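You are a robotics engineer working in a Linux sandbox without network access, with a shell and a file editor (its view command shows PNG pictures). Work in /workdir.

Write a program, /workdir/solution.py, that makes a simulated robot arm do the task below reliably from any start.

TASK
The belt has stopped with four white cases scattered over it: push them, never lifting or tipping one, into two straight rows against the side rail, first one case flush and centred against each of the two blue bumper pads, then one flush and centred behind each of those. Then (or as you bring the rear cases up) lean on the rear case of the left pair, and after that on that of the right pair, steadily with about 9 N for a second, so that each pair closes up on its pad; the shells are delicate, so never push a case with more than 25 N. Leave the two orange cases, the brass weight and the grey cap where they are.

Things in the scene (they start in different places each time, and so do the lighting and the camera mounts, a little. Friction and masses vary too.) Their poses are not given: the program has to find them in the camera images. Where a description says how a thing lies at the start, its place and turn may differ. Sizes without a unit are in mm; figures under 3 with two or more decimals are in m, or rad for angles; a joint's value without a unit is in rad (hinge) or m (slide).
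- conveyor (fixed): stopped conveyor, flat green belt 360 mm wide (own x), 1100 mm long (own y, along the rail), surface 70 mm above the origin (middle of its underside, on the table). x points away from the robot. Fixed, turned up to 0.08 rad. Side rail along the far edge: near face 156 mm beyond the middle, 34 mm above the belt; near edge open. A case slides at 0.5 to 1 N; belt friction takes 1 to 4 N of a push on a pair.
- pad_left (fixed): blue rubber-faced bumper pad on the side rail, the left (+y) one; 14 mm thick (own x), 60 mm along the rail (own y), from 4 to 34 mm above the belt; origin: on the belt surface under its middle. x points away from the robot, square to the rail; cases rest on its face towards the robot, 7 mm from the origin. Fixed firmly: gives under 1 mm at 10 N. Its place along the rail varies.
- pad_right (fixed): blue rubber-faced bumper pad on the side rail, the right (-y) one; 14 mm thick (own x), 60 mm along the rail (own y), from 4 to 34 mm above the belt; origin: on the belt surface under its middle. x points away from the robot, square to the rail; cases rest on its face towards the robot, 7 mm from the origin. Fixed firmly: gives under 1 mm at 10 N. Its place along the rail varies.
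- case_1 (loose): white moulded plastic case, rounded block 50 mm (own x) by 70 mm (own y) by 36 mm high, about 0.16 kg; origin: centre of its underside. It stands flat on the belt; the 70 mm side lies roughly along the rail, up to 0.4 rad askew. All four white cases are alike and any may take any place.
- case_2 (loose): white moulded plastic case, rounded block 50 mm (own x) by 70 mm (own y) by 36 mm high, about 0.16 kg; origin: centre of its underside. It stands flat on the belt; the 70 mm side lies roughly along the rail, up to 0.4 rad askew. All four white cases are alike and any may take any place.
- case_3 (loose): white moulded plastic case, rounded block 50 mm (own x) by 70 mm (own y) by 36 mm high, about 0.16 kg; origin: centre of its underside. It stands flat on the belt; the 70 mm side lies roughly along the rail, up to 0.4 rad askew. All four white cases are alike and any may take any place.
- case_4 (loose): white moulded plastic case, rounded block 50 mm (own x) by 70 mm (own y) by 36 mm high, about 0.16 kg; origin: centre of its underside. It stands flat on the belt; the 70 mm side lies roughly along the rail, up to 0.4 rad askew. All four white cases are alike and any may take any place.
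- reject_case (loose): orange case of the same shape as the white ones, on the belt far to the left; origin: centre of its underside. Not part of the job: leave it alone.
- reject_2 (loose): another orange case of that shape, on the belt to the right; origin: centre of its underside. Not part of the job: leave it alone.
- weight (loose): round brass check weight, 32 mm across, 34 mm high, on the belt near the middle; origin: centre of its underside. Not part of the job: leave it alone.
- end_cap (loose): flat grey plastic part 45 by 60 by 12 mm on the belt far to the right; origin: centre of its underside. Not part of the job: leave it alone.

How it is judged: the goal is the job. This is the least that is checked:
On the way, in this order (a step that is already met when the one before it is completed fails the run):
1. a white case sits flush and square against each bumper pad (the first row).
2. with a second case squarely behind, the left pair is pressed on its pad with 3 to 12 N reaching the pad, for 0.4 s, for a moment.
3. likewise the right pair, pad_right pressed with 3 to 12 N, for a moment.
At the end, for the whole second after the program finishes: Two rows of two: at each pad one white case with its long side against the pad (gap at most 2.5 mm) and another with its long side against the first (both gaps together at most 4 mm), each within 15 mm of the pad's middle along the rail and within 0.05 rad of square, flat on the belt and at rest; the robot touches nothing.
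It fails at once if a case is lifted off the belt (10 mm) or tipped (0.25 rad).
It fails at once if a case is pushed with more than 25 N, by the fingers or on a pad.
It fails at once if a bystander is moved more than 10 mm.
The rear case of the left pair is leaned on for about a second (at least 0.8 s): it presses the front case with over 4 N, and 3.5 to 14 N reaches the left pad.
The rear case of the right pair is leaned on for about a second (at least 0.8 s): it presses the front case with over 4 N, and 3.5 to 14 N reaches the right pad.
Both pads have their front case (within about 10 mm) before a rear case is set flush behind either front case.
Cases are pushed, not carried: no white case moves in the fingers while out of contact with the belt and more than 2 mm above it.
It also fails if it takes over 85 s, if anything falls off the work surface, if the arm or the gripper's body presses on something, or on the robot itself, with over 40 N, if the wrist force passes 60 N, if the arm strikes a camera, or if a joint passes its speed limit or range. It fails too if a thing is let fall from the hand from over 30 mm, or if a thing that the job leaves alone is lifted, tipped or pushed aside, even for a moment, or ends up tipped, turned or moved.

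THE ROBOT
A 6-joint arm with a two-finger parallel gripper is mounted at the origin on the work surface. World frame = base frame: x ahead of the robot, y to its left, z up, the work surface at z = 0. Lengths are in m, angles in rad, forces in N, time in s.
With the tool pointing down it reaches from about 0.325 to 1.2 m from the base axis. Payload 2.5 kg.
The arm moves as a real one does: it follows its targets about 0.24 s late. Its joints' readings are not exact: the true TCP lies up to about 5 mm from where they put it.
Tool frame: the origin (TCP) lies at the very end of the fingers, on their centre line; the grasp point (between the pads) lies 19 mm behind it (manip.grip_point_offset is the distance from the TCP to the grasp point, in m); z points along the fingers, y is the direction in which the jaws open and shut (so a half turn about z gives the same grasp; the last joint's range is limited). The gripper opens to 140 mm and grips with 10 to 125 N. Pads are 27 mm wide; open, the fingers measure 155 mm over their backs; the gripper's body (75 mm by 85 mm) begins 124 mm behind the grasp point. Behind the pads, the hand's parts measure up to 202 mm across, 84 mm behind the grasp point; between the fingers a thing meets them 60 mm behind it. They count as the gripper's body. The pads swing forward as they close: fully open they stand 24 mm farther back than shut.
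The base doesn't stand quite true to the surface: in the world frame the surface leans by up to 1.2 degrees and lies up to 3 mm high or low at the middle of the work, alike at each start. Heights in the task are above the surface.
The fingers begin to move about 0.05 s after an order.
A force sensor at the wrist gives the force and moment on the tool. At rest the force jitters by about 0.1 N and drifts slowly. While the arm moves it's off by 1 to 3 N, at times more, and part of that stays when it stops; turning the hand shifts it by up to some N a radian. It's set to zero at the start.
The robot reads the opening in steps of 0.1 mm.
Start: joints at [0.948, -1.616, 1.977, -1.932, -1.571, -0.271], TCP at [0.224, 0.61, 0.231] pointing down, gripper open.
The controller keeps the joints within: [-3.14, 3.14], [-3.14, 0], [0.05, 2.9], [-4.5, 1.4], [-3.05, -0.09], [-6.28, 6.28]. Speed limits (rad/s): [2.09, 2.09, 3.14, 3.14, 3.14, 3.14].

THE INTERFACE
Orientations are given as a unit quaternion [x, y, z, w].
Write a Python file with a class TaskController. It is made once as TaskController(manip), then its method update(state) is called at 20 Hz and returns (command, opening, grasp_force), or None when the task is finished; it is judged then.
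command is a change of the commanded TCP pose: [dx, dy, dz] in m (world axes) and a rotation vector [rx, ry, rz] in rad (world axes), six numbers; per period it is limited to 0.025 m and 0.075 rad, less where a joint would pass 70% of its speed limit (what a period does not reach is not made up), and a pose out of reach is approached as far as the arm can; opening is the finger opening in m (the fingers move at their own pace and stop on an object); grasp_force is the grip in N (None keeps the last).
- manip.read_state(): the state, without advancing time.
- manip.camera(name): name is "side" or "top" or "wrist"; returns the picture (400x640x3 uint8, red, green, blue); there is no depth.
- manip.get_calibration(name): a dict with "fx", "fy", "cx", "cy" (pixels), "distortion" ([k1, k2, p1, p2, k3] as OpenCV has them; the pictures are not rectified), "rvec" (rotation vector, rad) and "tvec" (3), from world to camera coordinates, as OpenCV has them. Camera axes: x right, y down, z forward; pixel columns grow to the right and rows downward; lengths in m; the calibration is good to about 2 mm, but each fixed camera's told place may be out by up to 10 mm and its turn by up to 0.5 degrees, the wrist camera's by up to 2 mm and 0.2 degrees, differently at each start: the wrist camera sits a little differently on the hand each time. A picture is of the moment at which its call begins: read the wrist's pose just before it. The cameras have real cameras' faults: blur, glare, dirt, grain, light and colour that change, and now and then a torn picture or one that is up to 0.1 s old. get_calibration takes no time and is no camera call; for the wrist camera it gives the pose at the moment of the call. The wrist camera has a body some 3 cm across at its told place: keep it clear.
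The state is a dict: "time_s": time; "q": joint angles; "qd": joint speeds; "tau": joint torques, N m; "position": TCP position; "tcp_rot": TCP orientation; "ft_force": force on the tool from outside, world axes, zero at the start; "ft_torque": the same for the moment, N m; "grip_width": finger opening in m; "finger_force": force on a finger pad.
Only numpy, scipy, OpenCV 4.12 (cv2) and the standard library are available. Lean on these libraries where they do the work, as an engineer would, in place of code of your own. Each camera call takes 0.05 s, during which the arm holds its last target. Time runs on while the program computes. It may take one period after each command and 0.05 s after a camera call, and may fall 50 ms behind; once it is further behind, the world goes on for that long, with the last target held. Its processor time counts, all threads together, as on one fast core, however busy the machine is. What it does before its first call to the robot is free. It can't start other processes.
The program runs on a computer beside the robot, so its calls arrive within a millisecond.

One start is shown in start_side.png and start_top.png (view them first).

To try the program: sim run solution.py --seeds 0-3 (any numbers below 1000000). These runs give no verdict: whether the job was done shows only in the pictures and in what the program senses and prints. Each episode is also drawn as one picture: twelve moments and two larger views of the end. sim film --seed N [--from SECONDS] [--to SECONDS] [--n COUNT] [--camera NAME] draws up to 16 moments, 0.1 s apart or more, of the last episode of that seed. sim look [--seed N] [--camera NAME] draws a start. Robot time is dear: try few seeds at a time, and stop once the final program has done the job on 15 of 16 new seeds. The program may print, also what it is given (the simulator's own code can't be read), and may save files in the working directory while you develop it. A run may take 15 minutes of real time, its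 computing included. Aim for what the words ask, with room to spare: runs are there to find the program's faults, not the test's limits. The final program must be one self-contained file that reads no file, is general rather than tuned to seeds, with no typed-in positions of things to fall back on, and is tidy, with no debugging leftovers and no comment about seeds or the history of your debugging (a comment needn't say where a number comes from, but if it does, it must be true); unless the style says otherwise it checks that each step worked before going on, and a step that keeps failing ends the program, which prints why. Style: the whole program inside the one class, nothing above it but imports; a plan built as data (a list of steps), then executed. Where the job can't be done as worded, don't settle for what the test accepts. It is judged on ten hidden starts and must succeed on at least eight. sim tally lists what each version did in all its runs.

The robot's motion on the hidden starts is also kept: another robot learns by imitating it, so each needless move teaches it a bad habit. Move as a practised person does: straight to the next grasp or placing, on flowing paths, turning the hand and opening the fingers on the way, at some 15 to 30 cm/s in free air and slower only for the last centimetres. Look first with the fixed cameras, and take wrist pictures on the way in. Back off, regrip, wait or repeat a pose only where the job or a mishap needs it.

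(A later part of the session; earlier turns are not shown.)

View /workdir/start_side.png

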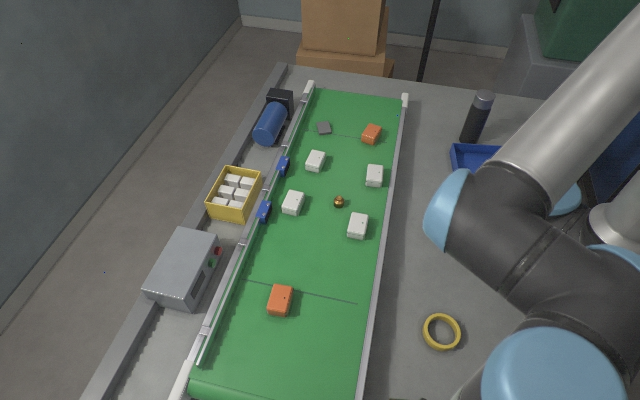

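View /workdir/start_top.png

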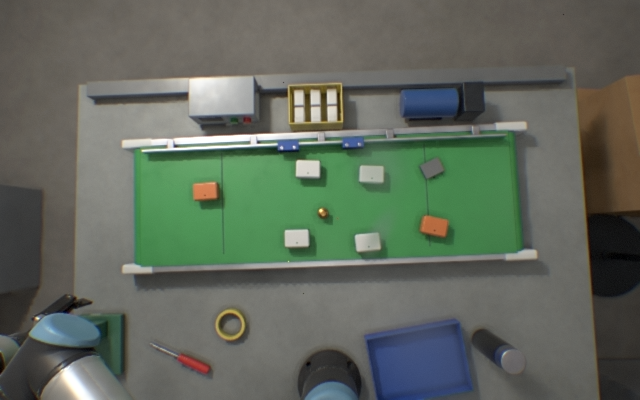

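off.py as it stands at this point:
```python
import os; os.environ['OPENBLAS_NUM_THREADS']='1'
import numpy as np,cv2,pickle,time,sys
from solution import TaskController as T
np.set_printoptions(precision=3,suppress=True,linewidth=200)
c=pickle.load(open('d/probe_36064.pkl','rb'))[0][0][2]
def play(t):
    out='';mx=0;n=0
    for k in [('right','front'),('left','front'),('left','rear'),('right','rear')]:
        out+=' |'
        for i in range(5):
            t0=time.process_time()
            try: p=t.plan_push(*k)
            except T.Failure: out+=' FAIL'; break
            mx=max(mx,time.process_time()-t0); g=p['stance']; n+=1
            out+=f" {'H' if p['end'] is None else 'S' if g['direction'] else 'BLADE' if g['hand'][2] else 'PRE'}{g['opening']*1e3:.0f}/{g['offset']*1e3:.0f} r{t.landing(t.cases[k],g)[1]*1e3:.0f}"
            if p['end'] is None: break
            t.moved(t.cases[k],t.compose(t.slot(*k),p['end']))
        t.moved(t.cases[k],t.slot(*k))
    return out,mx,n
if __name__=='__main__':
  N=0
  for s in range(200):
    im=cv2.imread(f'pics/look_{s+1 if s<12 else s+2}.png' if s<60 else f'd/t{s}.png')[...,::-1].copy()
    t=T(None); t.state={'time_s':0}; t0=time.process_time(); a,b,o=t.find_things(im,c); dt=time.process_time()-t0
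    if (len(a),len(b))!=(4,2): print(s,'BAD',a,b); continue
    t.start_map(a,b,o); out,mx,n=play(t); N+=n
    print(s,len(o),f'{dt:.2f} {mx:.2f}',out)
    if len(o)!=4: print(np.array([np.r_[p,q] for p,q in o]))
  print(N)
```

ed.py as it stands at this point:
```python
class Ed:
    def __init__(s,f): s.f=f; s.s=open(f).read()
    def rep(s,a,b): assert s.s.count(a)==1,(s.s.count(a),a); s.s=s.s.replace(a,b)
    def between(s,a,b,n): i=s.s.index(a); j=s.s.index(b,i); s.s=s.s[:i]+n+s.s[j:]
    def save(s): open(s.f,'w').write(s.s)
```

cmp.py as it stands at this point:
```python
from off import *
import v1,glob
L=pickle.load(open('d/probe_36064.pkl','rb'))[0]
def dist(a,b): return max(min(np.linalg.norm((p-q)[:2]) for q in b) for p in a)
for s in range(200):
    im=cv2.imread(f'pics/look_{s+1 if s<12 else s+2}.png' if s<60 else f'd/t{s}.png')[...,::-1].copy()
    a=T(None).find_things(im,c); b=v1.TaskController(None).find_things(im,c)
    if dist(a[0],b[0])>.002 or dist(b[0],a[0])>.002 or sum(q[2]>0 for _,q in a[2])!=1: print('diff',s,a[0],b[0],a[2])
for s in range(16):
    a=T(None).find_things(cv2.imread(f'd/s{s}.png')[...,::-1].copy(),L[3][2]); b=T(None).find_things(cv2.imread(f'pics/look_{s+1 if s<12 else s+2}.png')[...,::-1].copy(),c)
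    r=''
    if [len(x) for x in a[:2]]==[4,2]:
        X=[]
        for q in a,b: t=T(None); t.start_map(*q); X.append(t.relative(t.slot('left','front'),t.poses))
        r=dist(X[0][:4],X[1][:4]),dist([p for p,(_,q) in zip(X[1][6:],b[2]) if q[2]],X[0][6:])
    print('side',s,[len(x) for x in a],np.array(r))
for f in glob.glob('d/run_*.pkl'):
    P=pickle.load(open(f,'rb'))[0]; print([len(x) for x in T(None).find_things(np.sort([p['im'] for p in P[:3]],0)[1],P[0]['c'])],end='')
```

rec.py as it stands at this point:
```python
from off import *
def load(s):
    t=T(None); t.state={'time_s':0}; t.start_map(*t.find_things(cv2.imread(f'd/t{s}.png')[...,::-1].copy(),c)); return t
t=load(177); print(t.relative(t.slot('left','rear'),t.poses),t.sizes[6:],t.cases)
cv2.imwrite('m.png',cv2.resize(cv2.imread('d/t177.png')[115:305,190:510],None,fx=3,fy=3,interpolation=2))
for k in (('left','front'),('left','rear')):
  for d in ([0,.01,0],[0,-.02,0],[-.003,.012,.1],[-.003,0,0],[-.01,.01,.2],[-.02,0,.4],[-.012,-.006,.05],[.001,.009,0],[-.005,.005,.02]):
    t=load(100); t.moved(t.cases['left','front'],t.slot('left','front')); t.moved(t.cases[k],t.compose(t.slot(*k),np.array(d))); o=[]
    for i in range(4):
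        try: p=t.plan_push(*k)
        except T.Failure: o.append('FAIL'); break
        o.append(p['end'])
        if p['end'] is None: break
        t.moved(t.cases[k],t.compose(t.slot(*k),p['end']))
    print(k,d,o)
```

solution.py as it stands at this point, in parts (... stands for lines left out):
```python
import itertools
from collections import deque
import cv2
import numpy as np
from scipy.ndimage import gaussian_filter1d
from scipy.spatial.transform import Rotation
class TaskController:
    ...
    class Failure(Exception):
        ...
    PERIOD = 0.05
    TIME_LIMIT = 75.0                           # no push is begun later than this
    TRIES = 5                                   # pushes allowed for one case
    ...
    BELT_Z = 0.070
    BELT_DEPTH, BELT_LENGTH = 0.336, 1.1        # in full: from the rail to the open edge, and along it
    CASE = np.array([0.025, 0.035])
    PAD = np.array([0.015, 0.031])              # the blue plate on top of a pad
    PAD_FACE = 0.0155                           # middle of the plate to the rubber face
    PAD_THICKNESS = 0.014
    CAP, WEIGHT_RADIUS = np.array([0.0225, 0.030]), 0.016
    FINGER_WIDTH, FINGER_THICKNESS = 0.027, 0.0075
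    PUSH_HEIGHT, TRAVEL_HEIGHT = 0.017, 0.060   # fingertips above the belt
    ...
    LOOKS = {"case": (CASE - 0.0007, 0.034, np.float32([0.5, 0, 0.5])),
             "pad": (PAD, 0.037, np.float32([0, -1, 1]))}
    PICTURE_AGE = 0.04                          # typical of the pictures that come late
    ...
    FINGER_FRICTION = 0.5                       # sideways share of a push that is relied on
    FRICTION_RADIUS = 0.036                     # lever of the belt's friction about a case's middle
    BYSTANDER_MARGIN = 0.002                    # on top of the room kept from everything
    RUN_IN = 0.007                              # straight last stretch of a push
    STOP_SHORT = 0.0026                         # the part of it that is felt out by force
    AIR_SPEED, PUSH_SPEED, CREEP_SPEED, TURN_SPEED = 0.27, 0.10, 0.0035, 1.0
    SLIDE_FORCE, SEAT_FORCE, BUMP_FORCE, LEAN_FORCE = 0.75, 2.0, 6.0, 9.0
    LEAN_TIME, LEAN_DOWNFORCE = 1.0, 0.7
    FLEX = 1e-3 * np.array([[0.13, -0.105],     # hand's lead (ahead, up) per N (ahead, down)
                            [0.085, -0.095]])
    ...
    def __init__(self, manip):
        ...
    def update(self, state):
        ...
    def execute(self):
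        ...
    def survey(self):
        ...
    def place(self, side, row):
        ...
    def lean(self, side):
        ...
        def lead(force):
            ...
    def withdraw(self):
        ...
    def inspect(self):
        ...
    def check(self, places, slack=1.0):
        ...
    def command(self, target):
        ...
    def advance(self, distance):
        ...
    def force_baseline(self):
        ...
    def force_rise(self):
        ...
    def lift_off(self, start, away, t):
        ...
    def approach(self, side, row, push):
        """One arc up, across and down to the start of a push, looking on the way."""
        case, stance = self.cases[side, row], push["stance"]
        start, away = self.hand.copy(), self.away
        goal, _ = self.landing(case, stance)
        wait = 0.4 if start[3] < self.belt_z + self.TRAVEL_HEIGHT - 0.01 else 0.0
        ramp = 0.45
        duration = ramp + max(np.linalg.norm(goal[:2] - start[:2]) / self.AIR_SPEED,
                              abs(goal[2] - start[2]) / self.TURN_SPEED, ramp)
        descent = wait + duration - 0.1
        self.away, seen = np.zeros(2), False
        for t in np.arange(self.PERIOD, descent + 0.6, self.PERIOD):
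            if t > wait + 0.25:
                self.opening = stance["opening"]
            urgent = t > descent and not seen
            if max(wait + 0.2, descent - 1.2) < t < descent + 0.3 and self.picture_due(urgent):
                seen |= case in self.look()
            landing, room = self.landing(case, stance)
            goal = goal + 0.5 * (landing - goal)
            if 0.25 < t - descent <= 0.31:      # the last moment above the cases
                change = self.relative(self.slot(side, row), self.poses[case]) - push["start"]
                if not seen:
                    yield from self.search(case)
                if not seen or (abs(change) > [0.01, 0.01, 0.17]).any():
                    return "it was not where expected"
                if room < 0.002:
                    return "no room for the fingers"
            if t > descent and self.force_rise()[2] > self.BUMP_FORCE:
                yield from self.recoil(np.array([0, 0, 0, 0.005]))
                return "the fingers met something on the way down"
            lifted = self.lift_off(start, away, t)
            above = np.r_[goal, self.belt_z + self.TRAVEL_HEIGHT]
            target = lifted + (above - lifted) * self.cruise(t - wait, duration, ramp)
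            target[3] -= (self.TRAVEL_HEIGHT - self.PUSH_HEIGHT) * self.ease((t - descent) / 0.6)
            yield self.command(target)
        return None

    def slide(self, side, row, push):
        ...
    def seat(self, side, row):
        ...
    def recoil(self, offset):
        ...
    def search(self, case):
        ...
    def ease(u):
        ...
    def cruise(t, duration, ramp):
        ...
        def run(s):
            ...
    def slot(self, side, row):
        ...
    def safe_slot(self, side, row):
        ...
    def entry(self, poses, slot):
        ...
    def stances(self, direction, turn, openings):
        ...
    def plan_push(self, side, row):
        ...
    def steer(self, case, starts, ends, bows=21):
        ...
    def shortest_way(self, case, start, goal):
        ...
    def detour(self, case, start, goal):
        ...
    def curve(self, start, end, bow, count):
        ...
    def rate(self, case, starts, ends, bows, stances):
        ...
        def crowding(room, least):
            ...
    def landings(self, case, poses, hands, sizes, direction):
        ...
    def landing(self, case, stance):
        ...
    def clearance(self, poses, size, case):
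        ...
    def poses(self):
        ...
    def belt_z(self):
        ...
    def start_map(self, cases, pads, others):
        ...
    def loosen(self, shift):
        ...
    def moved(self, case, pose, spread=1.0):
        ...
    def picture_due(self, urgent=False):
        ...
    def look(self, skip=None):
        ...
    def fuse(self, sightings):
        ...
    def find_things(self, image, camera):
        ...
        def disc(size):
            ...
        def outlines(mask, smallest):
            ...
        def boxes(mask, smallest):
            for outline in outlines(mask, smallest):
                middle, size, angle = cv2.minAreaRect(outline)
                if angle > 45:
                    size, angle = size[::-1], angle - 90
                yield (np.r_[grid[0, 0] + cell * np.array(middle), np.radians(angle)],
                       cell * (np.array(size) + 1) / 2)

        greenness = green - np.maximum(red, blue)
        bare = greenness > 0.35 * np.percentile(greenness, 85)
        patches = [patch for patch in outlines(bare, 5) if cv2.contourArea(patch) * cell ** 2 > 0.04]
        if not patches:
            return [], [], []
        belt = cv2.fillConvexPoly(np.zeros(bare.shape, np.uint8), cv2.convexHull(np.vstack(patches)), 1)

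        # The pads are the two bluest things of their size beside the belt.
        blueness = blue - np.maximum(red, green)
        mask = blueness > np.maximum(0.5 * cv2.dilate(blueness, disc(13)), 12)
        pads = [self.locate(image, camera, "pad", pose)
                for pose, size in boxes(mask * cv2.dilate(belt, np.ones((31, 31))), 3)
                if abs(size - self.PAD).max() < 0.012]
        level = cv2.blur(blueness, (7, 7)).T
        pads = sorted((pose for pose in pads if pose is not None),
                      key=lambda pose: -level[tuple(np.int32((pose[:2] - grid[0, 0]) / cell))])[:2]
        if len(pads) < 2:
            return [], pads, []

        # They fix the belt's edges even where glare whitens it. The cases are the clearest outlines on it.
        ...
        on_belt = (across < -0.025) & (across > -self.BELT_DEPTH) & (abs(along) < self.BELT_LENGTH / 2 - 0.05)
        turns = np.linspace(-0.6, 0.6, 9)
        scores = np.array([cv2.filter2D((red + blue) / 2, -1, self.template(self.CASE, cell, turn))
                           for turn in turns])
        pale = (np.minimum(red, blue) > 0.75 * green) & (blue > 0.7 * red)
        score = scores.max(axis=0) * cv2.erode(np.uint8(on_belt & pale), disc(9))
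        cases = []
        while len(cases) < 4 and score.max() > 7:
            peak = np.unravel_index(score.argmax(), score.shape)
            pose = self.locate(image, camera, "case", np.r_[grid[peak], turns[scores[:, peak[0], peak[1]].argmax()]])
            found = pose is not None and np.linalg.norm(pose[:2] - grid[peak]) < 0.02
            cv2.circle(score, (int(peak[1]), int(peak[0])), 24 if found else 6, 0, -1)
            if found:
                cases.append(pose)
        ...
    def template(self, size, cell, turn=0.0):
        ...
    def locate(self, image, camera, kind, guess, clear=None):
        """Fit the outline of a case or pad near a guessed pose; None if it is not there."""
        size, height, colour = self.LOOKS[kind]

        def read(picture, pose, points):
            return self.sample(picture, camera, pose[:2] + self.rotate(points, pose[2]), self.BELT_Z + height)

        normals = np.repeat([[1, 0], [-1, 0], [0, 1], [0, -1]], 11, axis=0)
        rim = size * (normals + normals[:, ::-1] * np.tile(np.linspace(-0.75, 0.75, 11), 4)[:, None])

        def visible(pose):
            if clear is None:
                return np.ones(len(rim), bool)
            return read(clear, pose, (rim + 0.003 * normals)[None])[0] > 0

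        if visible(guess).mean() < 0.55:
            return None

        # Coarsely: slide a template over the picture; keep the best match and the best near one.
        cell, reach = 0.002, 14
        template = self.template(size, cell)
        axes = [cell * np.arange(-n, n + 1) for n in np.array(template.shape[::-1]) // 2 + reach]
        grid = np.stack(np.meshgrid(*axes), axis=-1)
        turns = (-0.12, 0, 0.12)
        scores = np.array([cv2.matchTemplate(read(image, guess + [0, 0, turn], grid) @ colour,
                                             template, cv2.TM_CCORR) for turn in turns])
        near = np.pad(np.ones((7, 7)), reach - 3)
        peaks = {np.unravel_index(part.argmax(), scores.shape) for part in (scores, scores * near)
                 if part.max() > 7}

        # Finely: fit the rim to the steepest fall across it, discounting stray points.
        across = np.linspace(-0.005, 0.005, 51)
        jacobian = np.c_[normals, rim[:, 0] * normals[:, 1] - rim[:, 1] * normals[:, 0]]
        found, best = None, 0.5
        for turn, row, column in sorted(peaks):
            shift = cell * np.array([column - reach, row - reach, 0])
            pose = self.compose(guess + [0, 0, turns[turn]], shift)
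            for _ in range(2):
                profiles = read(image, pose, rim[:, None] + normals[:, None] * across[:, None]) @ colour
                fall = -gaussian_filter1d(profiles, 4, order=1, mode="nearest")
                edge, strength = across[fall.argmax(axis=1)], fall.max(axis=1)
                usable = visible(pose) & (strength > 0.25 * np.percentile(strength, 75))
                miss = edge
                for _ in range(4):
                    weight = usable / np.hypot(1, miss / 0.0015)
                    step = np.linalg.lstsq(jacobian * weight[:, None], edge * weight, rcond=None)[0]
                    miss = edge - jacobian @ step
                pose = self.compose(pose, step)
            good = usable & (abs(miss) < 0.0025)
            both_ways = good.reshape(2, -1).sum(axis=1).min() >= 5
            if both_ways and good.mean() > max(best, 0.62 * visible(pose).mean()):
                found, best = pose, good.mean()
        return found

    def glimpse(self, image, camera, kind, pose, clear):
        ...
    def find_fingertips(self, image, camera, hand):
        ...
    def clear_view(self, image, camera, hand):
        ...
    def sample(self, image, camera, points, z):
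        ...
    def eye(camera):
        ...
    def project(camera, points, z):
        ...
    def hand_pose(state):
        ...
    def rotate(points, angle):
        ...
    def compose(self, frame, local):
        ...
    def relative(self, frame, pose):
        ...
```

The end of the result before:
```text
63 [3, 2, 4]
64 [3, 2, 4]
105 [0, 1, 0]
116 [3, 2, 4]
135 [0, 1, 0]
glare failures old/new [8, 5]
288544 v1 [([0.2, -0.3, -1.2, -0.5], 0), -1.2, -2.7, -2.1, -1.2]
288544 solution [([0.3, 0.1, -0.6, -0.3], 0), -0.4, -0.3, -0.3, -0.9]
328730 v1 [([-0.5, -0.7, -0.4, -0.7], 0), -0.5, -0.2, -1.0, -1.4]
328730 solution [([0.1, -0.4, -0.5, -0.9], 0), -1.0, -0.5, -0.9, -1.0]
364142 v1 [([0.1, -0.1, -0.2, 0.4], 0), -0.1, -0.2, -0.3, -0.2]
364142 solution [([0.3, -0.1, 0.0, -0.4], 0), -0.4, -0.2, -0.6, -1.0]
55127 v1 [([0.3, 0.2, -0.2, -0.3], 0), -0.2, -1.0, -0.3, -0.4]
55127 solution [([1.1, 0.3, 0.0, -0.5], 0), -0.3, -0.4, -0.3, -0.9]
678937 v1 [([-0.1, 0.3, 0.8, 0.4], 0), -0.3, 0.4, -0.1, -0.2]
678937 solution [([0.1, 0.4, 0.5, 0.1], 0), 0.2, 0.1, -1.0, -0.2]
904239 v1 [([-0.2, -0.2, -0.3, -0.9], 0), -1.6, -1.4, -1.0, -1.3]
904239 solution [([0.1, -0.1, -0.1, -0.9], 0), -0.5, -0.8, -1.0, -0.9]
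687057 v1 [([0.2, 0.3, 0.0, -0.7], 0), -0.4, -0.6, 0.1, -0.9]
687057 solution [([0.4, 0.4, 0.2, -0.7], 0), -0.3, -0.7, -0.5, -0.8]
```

```bash
cd /workdir; python3 -c "
import cv2,numpy as np
i=[cv2.imread(f'd/g{k}.png') for k in (1,2,3,4,5,5)]
cv2.imwrite('m.png',cv2.resize(np.vstack([np.hstack(i[:3]),np.hstack(i[3:])]),None,fx=1.7,fy=1.7))"
```

View /workdir/m.png

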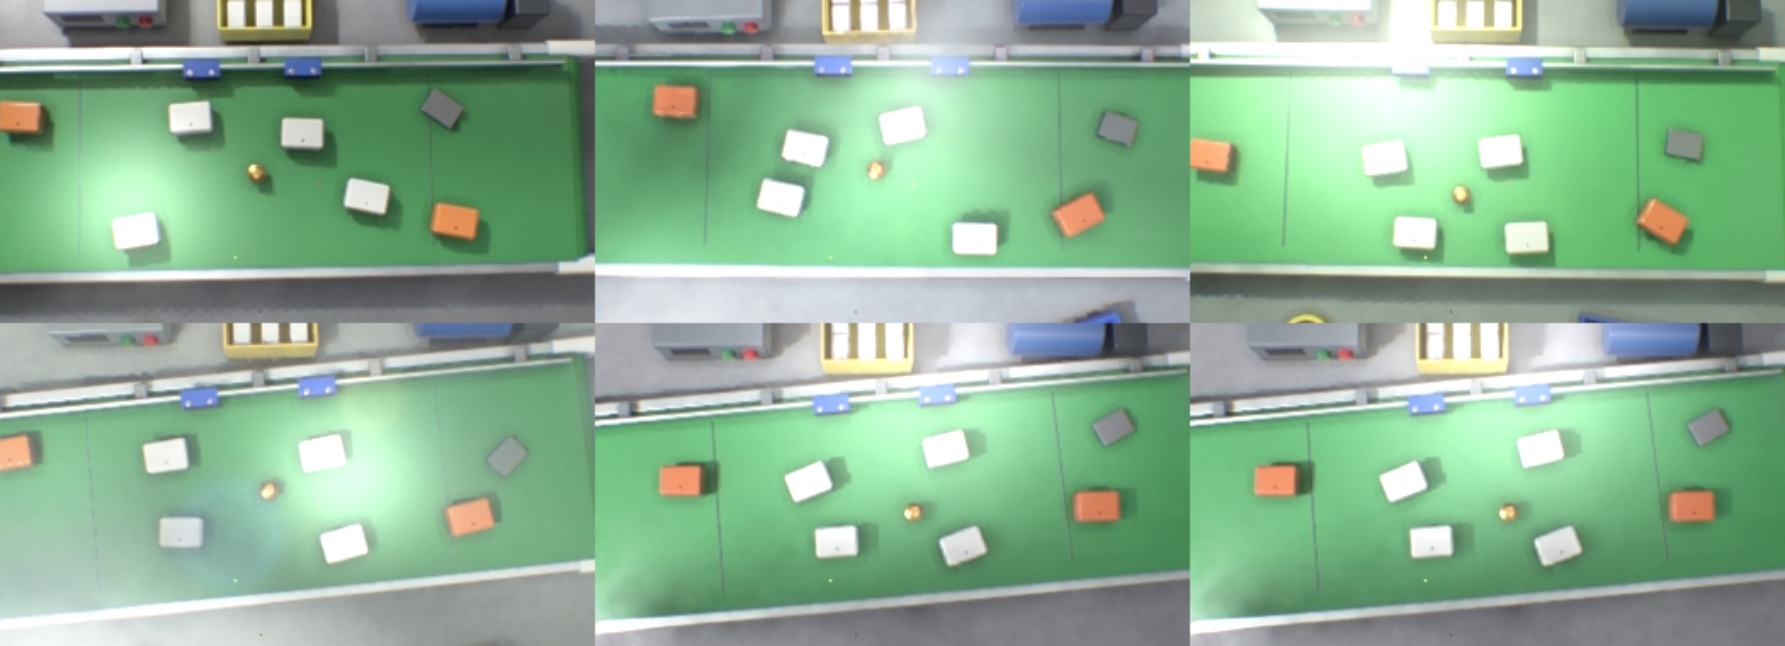

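```bash
cd /workdir; cat > gl.py <<'E'
from off import *
src=open('solution.py').read()
def mk(*r):
    s=src
    for a,b in r: assert a in s,a; s=s.replace(a,b)
    d={}; exec(s,d); return d['TaskController']
th=[("part.max() > 7","part.max() > 3"),("score.max() > 7","score.max() > 3")]
pd=[("disc(13)), 12)","disc(13)), 6)"),("boxes(mask * cv2.dilate(belt, np.ones((31, 31))), 3)","boxes(mask * cv2.dilate(belt, np.ones((41, 41))), 3)")]
Ks=[mk(),mk(*th),mk(*th,*pd),mk(*th,*pd,("cell ** 2 > 0.04","cell ** 2 > 0.02"))]
rng=np.random.default_rng(0); bad=[[] for k in Ks]
for s in range(60,200):
    im=cv2.imread(f'd/t{s}.png')[...,::-1].astype(float); y,x=np.mgrid[:400,:640]
    ref=T(None).find_things(np.uint8(im),c)
    im=np.uint8(np.clip(im+rng.uniform(40,120)*np.exp(-((x-rng.uniform(220,430))**2+(y-rng.uniform(140,260))**2)/2/rng.uniform(25,80)**2)[...,None],0,255))
    for i,K in enumerate(Ks):
        a=K(None).find_things(im,c); n=[len(q) for q in a]; w=[p for p,q in ref[2] if q[2]][0]
        if n[:2]!=[4,2] or n[2]<3 or min(np.linalg.norm((p-w)[:2]) for p,_ in a[2])>.005 or max(min(np.linalg.norm((p-q)[:2]) for q in ref[0]+ref[1]) for p in a[0]+a[1])>.005: bad[i].append((s,n))
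for b in bad: print(b)
E
python3 gl.py
```

```text
[(63, [3, 2, 4]), (64, [3, 2, 4]), (105, [0, 1, 0]), (116, [3, 2, 4]), (135, [0, 1, 0]), (168, [2, 2, 3]), (174, [0, 1, 0])]
[(63, [4, 2, 4]), (64, [4, 2, 4]), (105, [0, 1, 0]), (116, [4, 2, 4]), (135, [0, 1, 0]), (168, [4, 2, 2]), (174, [0, 1, 0])]
[(63, [4, 2, 4]), (64, [4, 2, 4]), (105, [0, 1, 0]), (116, [4, 2, 4]), (135, [0, 1, 0]), (168, [4, 2, 2]), (174, [0, 1, 0])]
[(63, [4, 2, 4]), (64, [4, 2, 4]), (105, [0, 1, 0]), (116, [4, 2, 4]), (135, [0, 1, 0]), (168, [4, 2, 2]), (174, [0, 1, 0])]
```

```bash
cd /workdir; cat > gl2.py <<'E'
from off import *
s=open('solution.py').read().replace("            both_ways =","            print('  ',kind,guess,pose,round(float(scores[turn,row,column])),usable.reshape(4,-1).sum(1),good.reshape(4,-1).sum(1),np.median(miss.reshape(4,-1),1)*1e3)\n            both_ways =").replace("        level = cv2.blur","        print([z for _,z in boxes(mask * cv2.dilate(belt, np.ones((31, 31))), 3)])\n        level = cv2.blur")
d={}; exec(s,d); K=d['TaskController']
rng=np.random.default_rng(0)
for s in range(60,200):
    im=cv2.imread(f'd/t{s}.png')[...,::-1].astype(float); y,x=np.mgrid[:400,:640]
    im=np.uint8(np.clip(im+rng.uniform(40,120)*np.exp(-((x-rng.uniform(220,430))**2+(y-rng.uniform(140,260))**2)/2/rng.uniform(25,80)**2)[...,None],0,255))
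    if s in(63,116,135,174): print(s); K(None).find_things(im,c)
E
python3 gl2.py | cut -c1-170 | awk '/^[0-9]/{n=0} n++<10'
```

```text
63
   pad [0.7   0.161 0.   ] [0.697 0.16  0.021] 36 [11 11 11 11] [11  9 10  7] [0.95  1.85  0.972 1.405]
   pad [ 0.7   -0.015  0.   ] [ 0.698 -0.015 -0.015] 40 [11 11 11 11] [10  9 11 11] [0.863 2.117 1.459 0.95 ]
[array([0.006, 0.005]), array([0.009, 0.005]), array([0.016, 0.033]), array([0.016, 0.031])]
   case [ 0.585 -0.013  0.   ] [ 0.586 -0.013 -0.037] 101 [11 11 11 11] [11 11 11 11] [0.225 0.519 0.581 0.619]
   case [ 0.478 -0.12  -0.15 ] [ 0.477 -0.121 -0.211] 110 [11 11 11 11] [11 11 11 11] [0.527 0.582 1.323 1.138]
   case [0.615 0.18  0.   ] [0.616 0.179 0.076] 96 [11 11 11 11] [11 11 11 11] [0.209 0.193 0.836 0.963]
   case [0.42 0.27 0.15] [0.419 0.268 0.165] 50 [11 11 11 11] [ 0 11  0 11] [3.544 0.982 3.922 1.105]
   case [0.418 0.285 0.15 ] [0.42  0.268 0.16 ] 50 [11 11 11 11] [ 0 11  0 11] [3.656 1.027 3.992 0.958]
   case [0.418 0.285 0.15 ] [0.419 0.273 0.156] 32 [11 11 11  0] [ 1 10 11  0] [3.203 1.29  0.068 2.165]
116
   pad [0.69  0.164 0.   ] [0.687 0.164 0.139] 45 [11 11 11 11] [ 7  9  8 10] [1.782 1.748 1.797 1.43 ]
   pad [ 0.708 -0.04   0.077] [ 0.706 -0.04   0.053] 45 [11 11 11 11] [10  8 11 11] [1.63  1.77  0.56  0.428]
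[array([0.016, 0.033]), array([0.017, 0.032])]
   case [0.588 0.22  0.15 ] [0.587 0.221 0.113] 80 [11 11 11 11] [ 4 11  8 11] [2.799 1.092 2.158 1.266]
   case [ 0.435 -0.083  0.3  ] [ 0.436 -0.082  0.275] 67 [11 11 11 11] [11 11  7 11] [1.687 1.359 2.073 1.723]
   case [0.458 0.192 0.   ] [ 0.457  0.192 -0.024] 52 [11 11 11 11] [11 11  4 11] [1.085 0.881 2.587 1.213]
   case [ 0.59  -0.045  0.15 ] [ 0.592 -0.044  0.194] 34 [11  6 11 11] [11  0 11  0] [0.421 4.009 0.933 4.042]
   case [ 0.588 -0.03   0.3  ] [ 0.592 -0.044  0.198] 35 [11  4 11 11] [11  0 10  0] [0.357 4.243 1.173 4.251]
   case [ 0.588 -0.03   0.3  ] [ 0.592 -0.043  0.201] 21 [11  9 11  0] [11  0 11  0] [ 0.639  4.783  0.014 -8.093]
135
   pad [0.678 0.1   0.091] [0.676 0.1   0.128] 49 [11 11 11 11] [ 4  9 11 11] [2.85  0.973 0.029 0.171]
   pad [ 0.693 -0.083  0.071] [ 0.691 -0.083  0.   ] 33 [11 11 11 11] [ 5  7  4 11] [3.307 2.293 2.341 0.068]
[array([0.005, 0.005]), array([0.017, 0.031]), array([0.018, 0.033])]
174
   pad [0.69  0.123 0.   ] [ 0.69   0.122 -0.004] 26 [11 11 11 11] [11  2  2 10] [ 0.784  2.805  0.605 -0.01 ]
   pad [ 0.69 -0.07  0.  ] [ 0.688 -0.07  -0.033] 39 [11 11 11 11] [11 10  8 11] [0.791 1.654 1.64  0.51 ]
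[array([0.006, 0.005]), array([0.004, 0.004]), array([0.019, 0.034]), array([0.016, 0.031]), array([0.005, 0.005]), array([0.003, 0.003]), array([0.003, 0.003]), array([0
```

```bash
cd /workdir; python3 - <<'E'
from ed import Ed
e=Ed('solution.py')
e.rep("        across = np.linspace(-0.005, 0.005, 51)\n","""        pixel = (self.eye(camera)[2] - self.BELT_Z) / camera["fx"]
        tolerance = max(0.0025, 1.6 * pixel)
        across = np.linspace(-1, 1, 51) * (tolerance + 0.0025)
""")
e.rep("(abs(miss) < 0.0025)","(abs(miss) < tolerance)")
e.rep("miss / 0.0015)","miss / (0.6 * tolerance))")
e.save()
E
(python3 gl.py | head -1) & (python3 cmp.py | grep -v side | cut -c1-200) & python3 off.py > off.txt; wait; grep -E 'FAIL|BAD' off.txt; tail -1 off.txt; sim run solution.py --seeds 1001,1003
```

```text
[4, 2, 4][4, 2, 4][4, 2, 4][4, 2, 4][4, 2, 4][4, 2, 4][4, 2, 4][4, 2, 4][4, 2, 4][4, 2, 4][4, 2, 4][4, 2, 4]
[(105, [0, 1, 0]), (168, [4, 2, 1])]
974
seed 1001: ran (32.07 s, 0.12 s of it while the program computed)
  peaks (forces smoothed over 0.04 s; joint_speed as a share of its limit): {'wrist_N': 11.4, 'joint_speed': 0.3}
  printed:
    Both pairs are lined up and were pressed.
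seed 1003: ran (32.72 s, 0.12 s of it while the program computed)
  peaks (forces smoothed over 0.04 s; joint_speed as a share of its limit): {'wrist_N': 11.5, 'joint_speed': 0.29}
  printed:
    The left rear case needs another push: it was not where expected
    Both pairs are lined up and were pressed.
seed 1001 drawn, picture: /workdir/pics/film_27_1001.png
seed 1003 drawn, picture: /workdir/pics/film_27_1003.png
2 run
```

```bash
cd /workdir; python3 - <<'E'
from off import *
import glob
t=T(None)
for f in sorted(glob.glob('d/run_*.pkl'))[1:]:
    P,rows,U=pickle.load(open(f,'rb'))
    for j,(t0,k,pu) in enumerate(U):
        g=pu.get('stance') or pu['grip']
        if not g['direction']: continue
        o=[]
        for p in [p for p in P[3:] if t0+.2<p['st']['time_s']<U[j+1][0]][-4:]:
            t.state=p['st']; cl=t.clear_view(p['im'],p['c'],t.hand_pose(p['st'])); e=p['fits'][k][1]
            v,fr,w=t.glimpse(p['im'],p['c'],'case',e,cl); o.append((round(float(v),2),int(w),int(t.locate(p['im'],p['c'],'case',e,cl) is not None)))
        q=[p for p in P[3:] if p['phase']=='approach' and U[j+1][0]<p['st']['time_s']<(U[j+2][0] if j+2<len(U) else 99)][-1]
        t.mean=q['mean']; t.pads=dict(zip(("right","left"),4+np.argsort(t.poses[4:6,1])))
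        err=min((t.relative(t.slot(a,b),t.poses[k])-pu['end'] for a in('left','right') for b in('front','rear')),key=np.linalg.norm)
        print(f,round(g['direction']),g['offset'],o,err)
E
```

```text
d/run_240491.pkl 2 -0.008 [(1.0, 1, 1), (1.0, 1, 1), (1.0, 1, 1), (0.94, 1, 1)] [ 0.001 -0.002 -0.004]
d/run_288544.pkl -2 0 [(0.14, 1, 0), (0.42, 0, 0), (0.67, 0, 1), (0.79, 0, 1)] [-0.003  0.002  0.01 ]
d/run_364142.pkl 2 -0.008 [(1.0, 1, 1), (1.0, 1, 1), (1.0, 1, 1), (0.96, 0, 1)] [ 0.    -0.    -0.007]
d/run_364142.pkl -2 0 [(1.0, 1, 1), (1.0, 1, 0), (0.96, 0, 1), (0.72, 1, 1)] [-0.002  0.004  0.006]
d/run_364142.pkl -2 0 [(1.0, 1, 1), (1.0, 1, 1), (0.93, 1, 1), (0.84, 1, 0)] [ 0.001  0.003 -0.02 ]
d/run_55127.pkl 2 0 [(1.0, 1, 1), (1.0, 1, 1), (1.0, 1, 1), (0.91, 0, 1)] [-0.     0.    -0.002]
d/run_569282.pkl 2 0 [(1.0, 1, 1), (1.0, 1, 1), (1.0, 0, 1), (0.95, 1, 1)] [-0.002 -0.     0.002]
d/run_569282.pkl 2 0 [(0.99, 1, 1), (1.0, 1, 1), (1.0, 1, 1), (0.96, 1, 1)] [-0.001 -0.001  0.009]
d/run_687057.pkl -2 0 [(1.0, 1, 1), (1.0, 1, 1), (1.0, 1, 1), (0.99, 1, 1)] [-0.002  0.003  0.008]
d/run_904239.pkl -2 0 [(1.0, 1, 1), (1.0, 1, 1), (0.86, 1, 1), (0.62, 0, 1)] [-0.001  0.004  0.002]
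```

```bash
cd /workdir; python3 - <<'E'
from ed import Ed
e=Ed('solution.py')
e.rep('''                if not seen:
                    yield from self.search''','''                if stance["direction"]:         # from beside it the hand may hide the case: the map must do
                    seen |= 3 * np.sqrt(self.cov.diagonal()[3 * case:3 * case + 2].max()) < room
                if not seen:
                    yield from self.search''')
e.save()
E
sim run solution.py --seeds 2000-2007 | tee o1.txt | grep -v drawn
```

```text
seed 2000: ran (31.61 s, 0.16 s of it while the program computed)
  peaks (forces smoothed over 0.04 s; joint_speed as a share of its limit): {'wrist_N': 12.74, 'joint_speed': 0.26}
  printed:
    Both pairs are lined up and were pressed.
seed 2001: ran (31.54 s, 0.19 s of it while the program computed)
  peaks (forces smoothed over 0.04 s; joint_speed as a share of its limit): {'wrist_N': 11.39, 'joint_speed': 0.28}
  printed:
    Both pairs are lined up and were pressed.
seed 2002: ran (28.43 s, 0.13 s of it while the program computed)
  peaks (forces smoothed over 0.04 s; joint_speed as a share of its limit): {'wrist_N': 12.88, 'joint_speed': 0.28}
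  printed:
    Both pairs are lined up and were pressed.
seed 2003: ran (30.39 s, 0.14 s of it while the program computed)
  peaks (forces smoothed over 0.04 s; joint_speed as a share of its limit): {'wrist_N': 11.74, 'joint_speed': 0.3}
  printed:
    Both pairs are lined up and were pressed.
seed 2004: ran (35.33 s, 0.13 s of it while the program computed)
  peaks (forces smoothed over 0.04 s; joint_speed as a share of its limit): {'wrist_N': 13.13, 'joint_speed': 0.26}
  printed:
    Both pairs are lined up and were pressed.
seed 2005: ran (29.76 s, 0.16 s of it while the program computed)
  peaks (forces smoothed over 0.04 s; joint_speed as a share of its limit): {'wrist_N': 12.92, 'joint_speed': 0.3}
  printed:
    Both pairs are lined up and were pressed.
seed 2006: ran (35.9 s, 0.15 s of it while the program computed)
  peaks (forces smoothed over 0.04 s; joint_speed as a share of its limit): {'wrist_N': 14.26, 'joint_speed': 0.3}
  printed:
    Both pairs are lined up and were pressed.
seed 2007: ran (31.98 s, 0.13 s of it while the program computed)
  peaks (forces smoothed over 0.04 s; joint_speed as a share of its limit): {'wrist_N': 11.81, 'joint_speed': 0.29}
  printed:
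    Both pairs are lined up and were pressed.
8 run
```

```bash
cd /workdir; sim run solution.py --seeds 2008-2015 | tee o2.txt | grep -v drawn; python3 - <<'E'
import re,cv2,numpy as np
F=[cv2.imread(f) for f in re.findall(r'/workdir/pics/\S+png',open('o1.txt').read()+open('o2.txt').read())]
g=lambda a,n:np.vstack([np.hstack(a[i:i+n]) for i in range(0,16,n)])
cv2.imwrite('m.png',g([cv2.resize(f[675:,:600],(480,360)) for f in F],4))
cv2.imwrite('m1.png',g([cv2.resize(cv2.addWeighted(f[30:215,70:230],.5,f[480:665,970:1130],.5,0),None,fx=2.6,fy=2.6,interpolation=2) for f in F],4))
E
```

View /workdir/m.png

View /workdir/m1.png

```text
seed 2008: ran (34.77 s, 0.17 s of it while the program computed)
  peaks (forces smoothed over 0.04 s; joint_speed as a share of its limit): {'wrist_N': 13.48, 'joint_speed': 0.29}
  printed:
    Both pairs are lined up and were pressed.
seed 2009: ran (33.27 s, 0.17 s of it while the program computed)
  peaks (forces smoothed over 0.04 s; joint_speed as a share of its limit): {'wrist_N': 12.66, 'joint_speed': 0.31}
  printed:
    Both pairs are lined up and were pressed.
seed 2010: ran (31.43 s, 0.13 s of it while the program computed)
  peaks (forces smoothed over 0.04 s; joint_speed as a share of its limit): {'wrist_N': 12.62, 'joint_speed': 0.29}
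  printed:
    Both pairs are lined up and were pressed.
seed 2011: ran (34.87 s, 0.17 s of it while the program computed)
  peaks (forces smoothed over 0.04 s; joint_speed as a share of its limit): {'wrist_N': 12.27, 'joint_speed': 0.32}
  printed:
    Both pairs are lined up and were pressed.
seed 2012: ran (29.45 s, 0.15 s of it while the program computed)
  peaks (forces smoothed over 0.04 s; joint_speed as a share of its limit): {'wrist_N': 11.55, 'joint_speed': 0.33}
  printed:
    Both pairs are lined up and were pressed.
seed 2013: ran (32.38 s, 0.13 s of it while the program computed)
  peaks (forces smoothed over 0.04 s; joint_speed as a share of its limit): {'wrist_N': 13.53, 'joint_speed': 0.3}
  printed:
    Both pairs are lined up and were pressed.
seed 2014: ran (32.82 s, 0.12 s of it while the program computed)
  peaks (forces smoothed over 0.04 s; joint_speed as a share of its limit): {'wrist_N': 12.33, 'joint_speed': 0.31}
  printed:
    Both pairs are lined up and were pressed.
seed 2015: ran (28.92 s, 0.12 s of it while the program computed)
  peaks (forces smoothed over 0.04 s; joint_speed as a share of its limit): {'wrist_N': 12.3, 'joint_speed': 0.28}
  printed:
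    Both pairs are lined up and were pressed.
8 run
```

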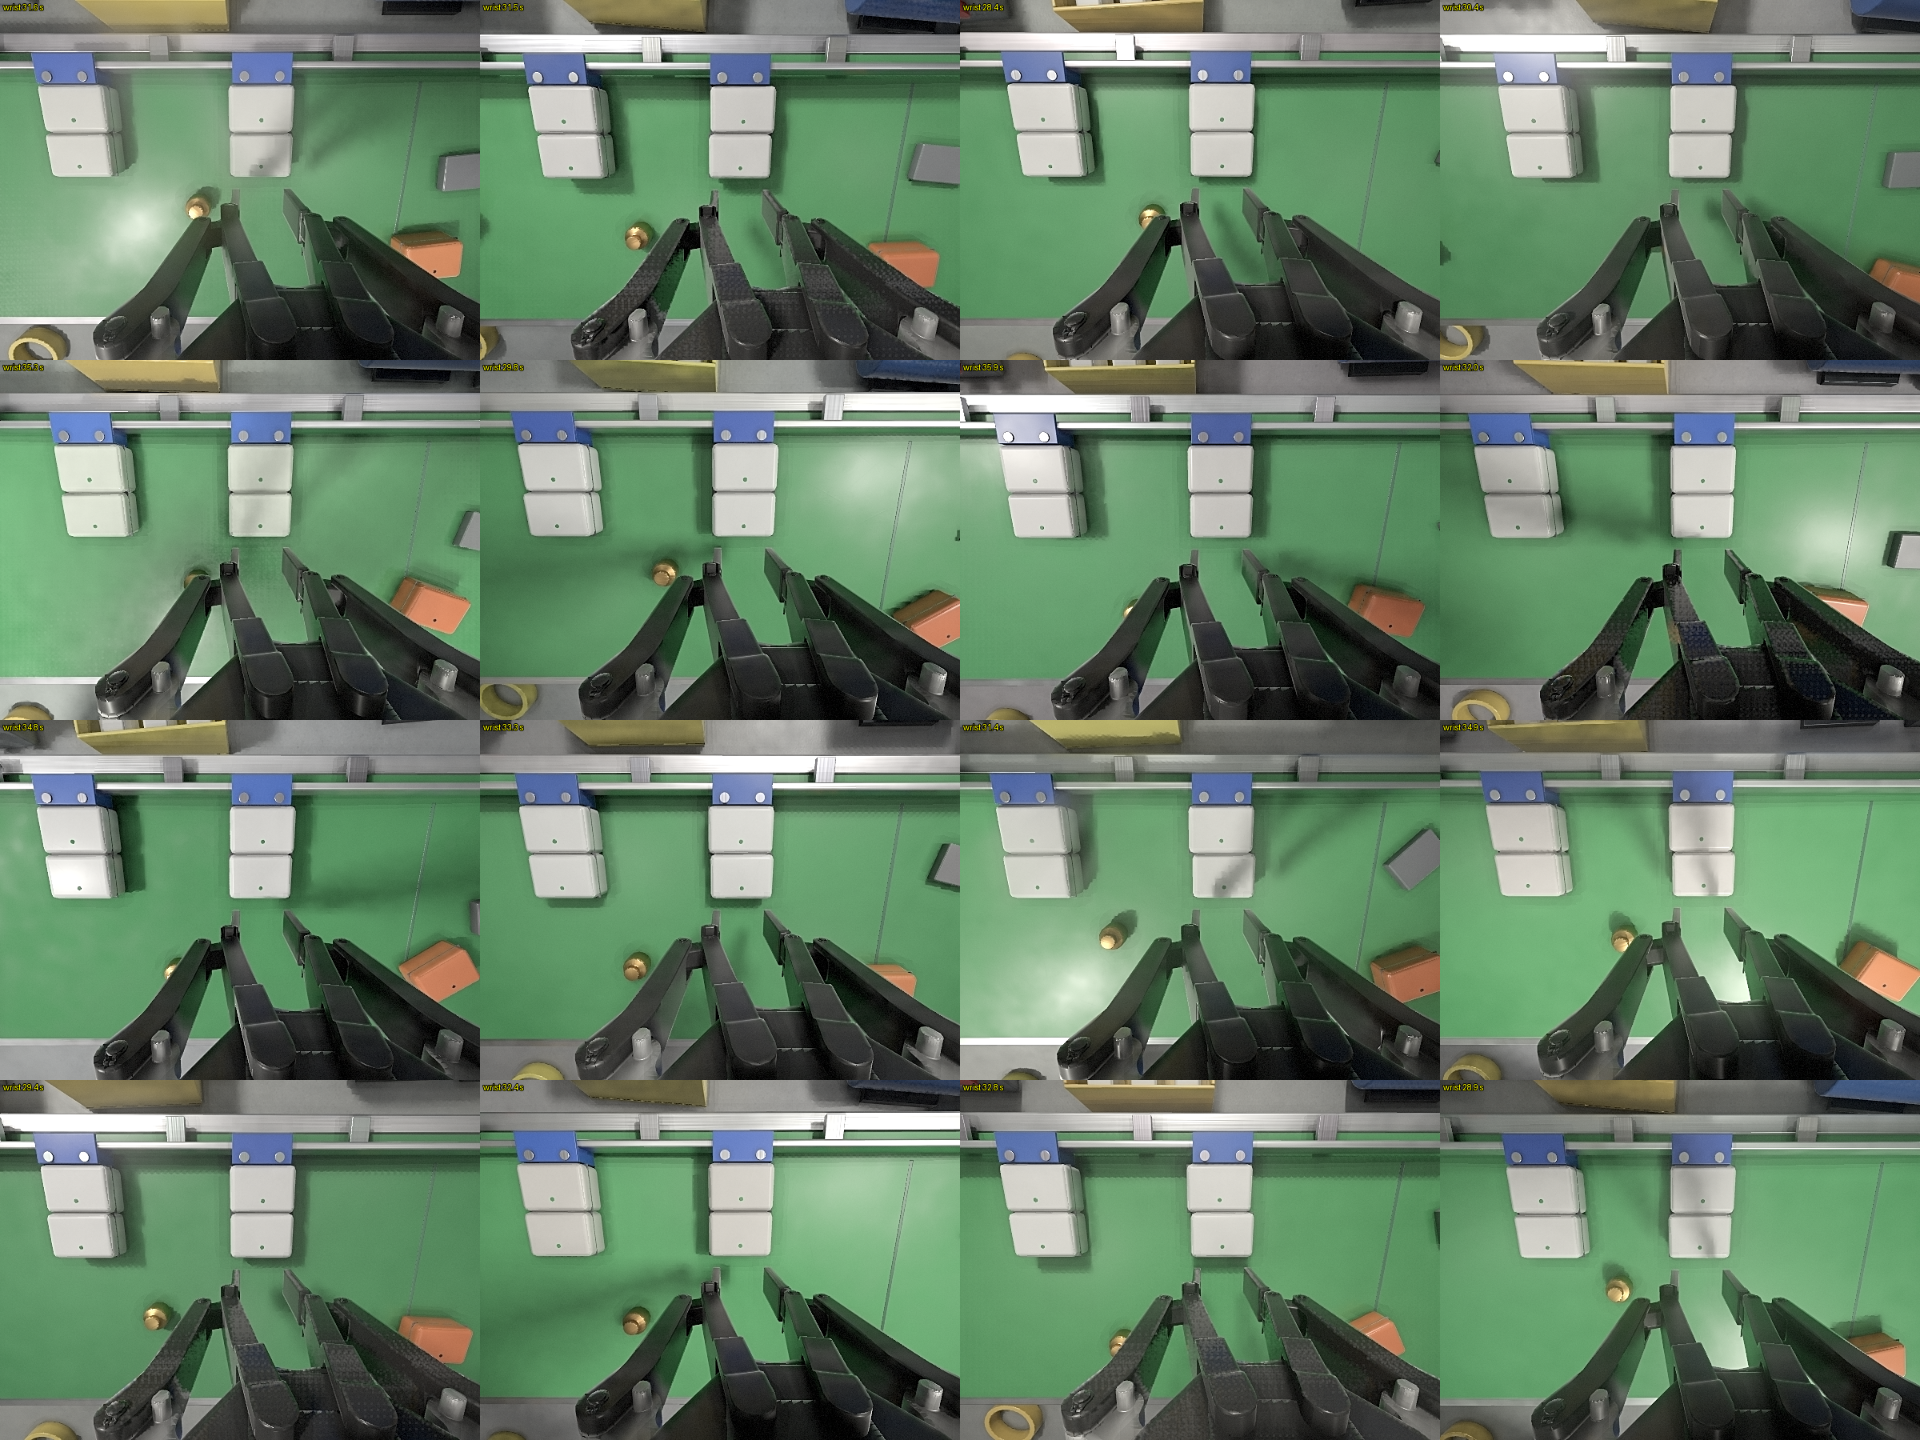

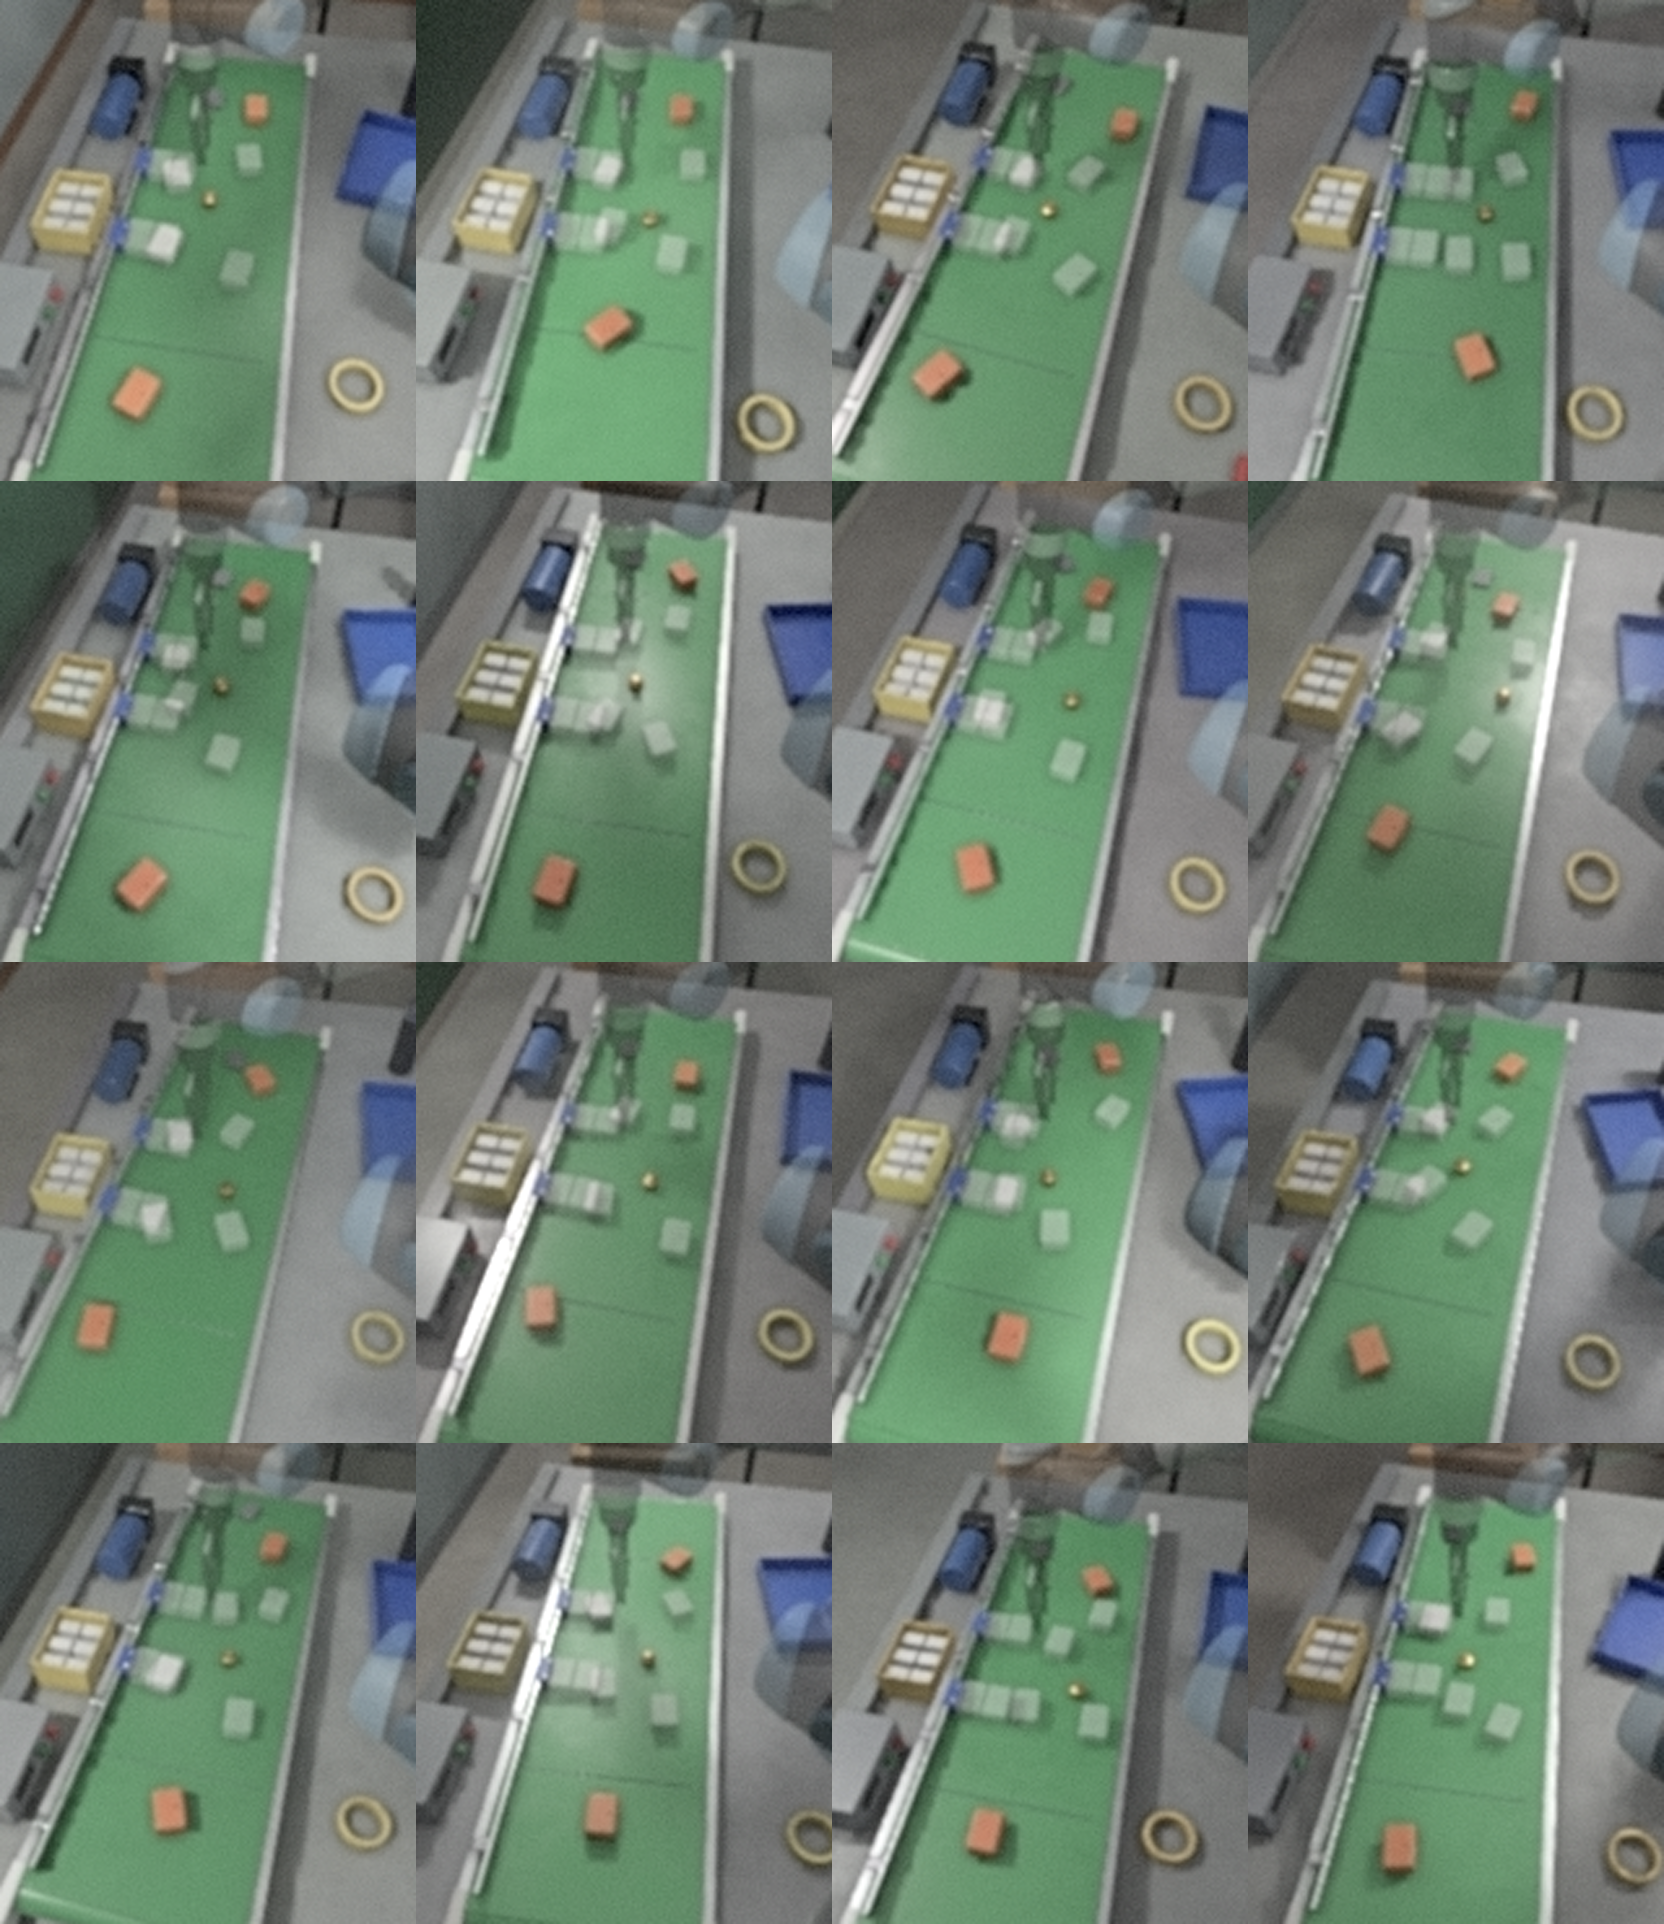

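```bash
cd /workdir; sim tally; grep -nEi 'seed|debug|pickle|open\(|imwrite|print\(' solution.py; grep -nE '^[^ ]' solution.py; wc -l solution.py
```

```text
version 1, probe.py: 1 runs, on seeds 11; peak wrist force 1 N, highest fall 0 mm, largest shift of a thing to be left alone 0 mm
version 2, dev.py: 2 runs, on seeds 0-1; peak wrist force 19 N, highest fall 0 mm, largest shift of a thing to be left alone 0 mm
version 3, dev.py: 1 runs, on seeds 1; peak wrist force 14 N, highest fall 0 mm, largest shift of a thing to be left alone 0 mm
version 4, dev.py: 5 runs, on seeds 9,11,13,56,59; peak wrist force 19 N, highest fall 0 mm, largest shift of a thing to be left alone 0 mm
version 5, dev.py: 4 runs, on seeds 32,46,56,177; peak wrist force 14 N, highest fall 0 mm, largest shift of a thing to be left alone 0 mm
version 6, dev.py: 2 runs, on seeds 32,177; peak wrist force 14 N, highest fall 0 mm, largest shift of a thing to be left alone 0 mm
version 7, solution.py: 8 runs, on seeds 1000-1007; peak wrist force 28 N, highest fall 0 mm, largest shift of a thing to be left alone 0 mm
version 8, dev.py: 2 runs, on seeds 1001,1003; peak wrist force 13 N, highest fall 0 mm, largest shift of a thing to be left alone 0 mm
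version 9, solution.py: 2 runs, on seeds 1001,1003; peak wrist force 12 N, highest fall 0 mm, largest shift of a thing to be left alone 0 mm
version 10, solution.py as it stands: 16 runs, on seeds 2000-2015; peak wrist force 14 N, highest fall 0 mm, largest shift of a thing to be left alone 0 mm
103:            print(f"Stopped at '{' '.join([step.__name__, *arguments])}': {reason}")
107:            print("Both pairs are lined up and were pressed.")
136:            print(f"The {side} {row} case needs another push: {trouble}")
1:import itertools
2:from collections import deque
4:import cv2
5:import numpy as np
6:from scipy.ndimage import gaussian_filter1d
7:from scipy.spatial.transform import Rotation
10:class TaskController:
839 solution.py
```

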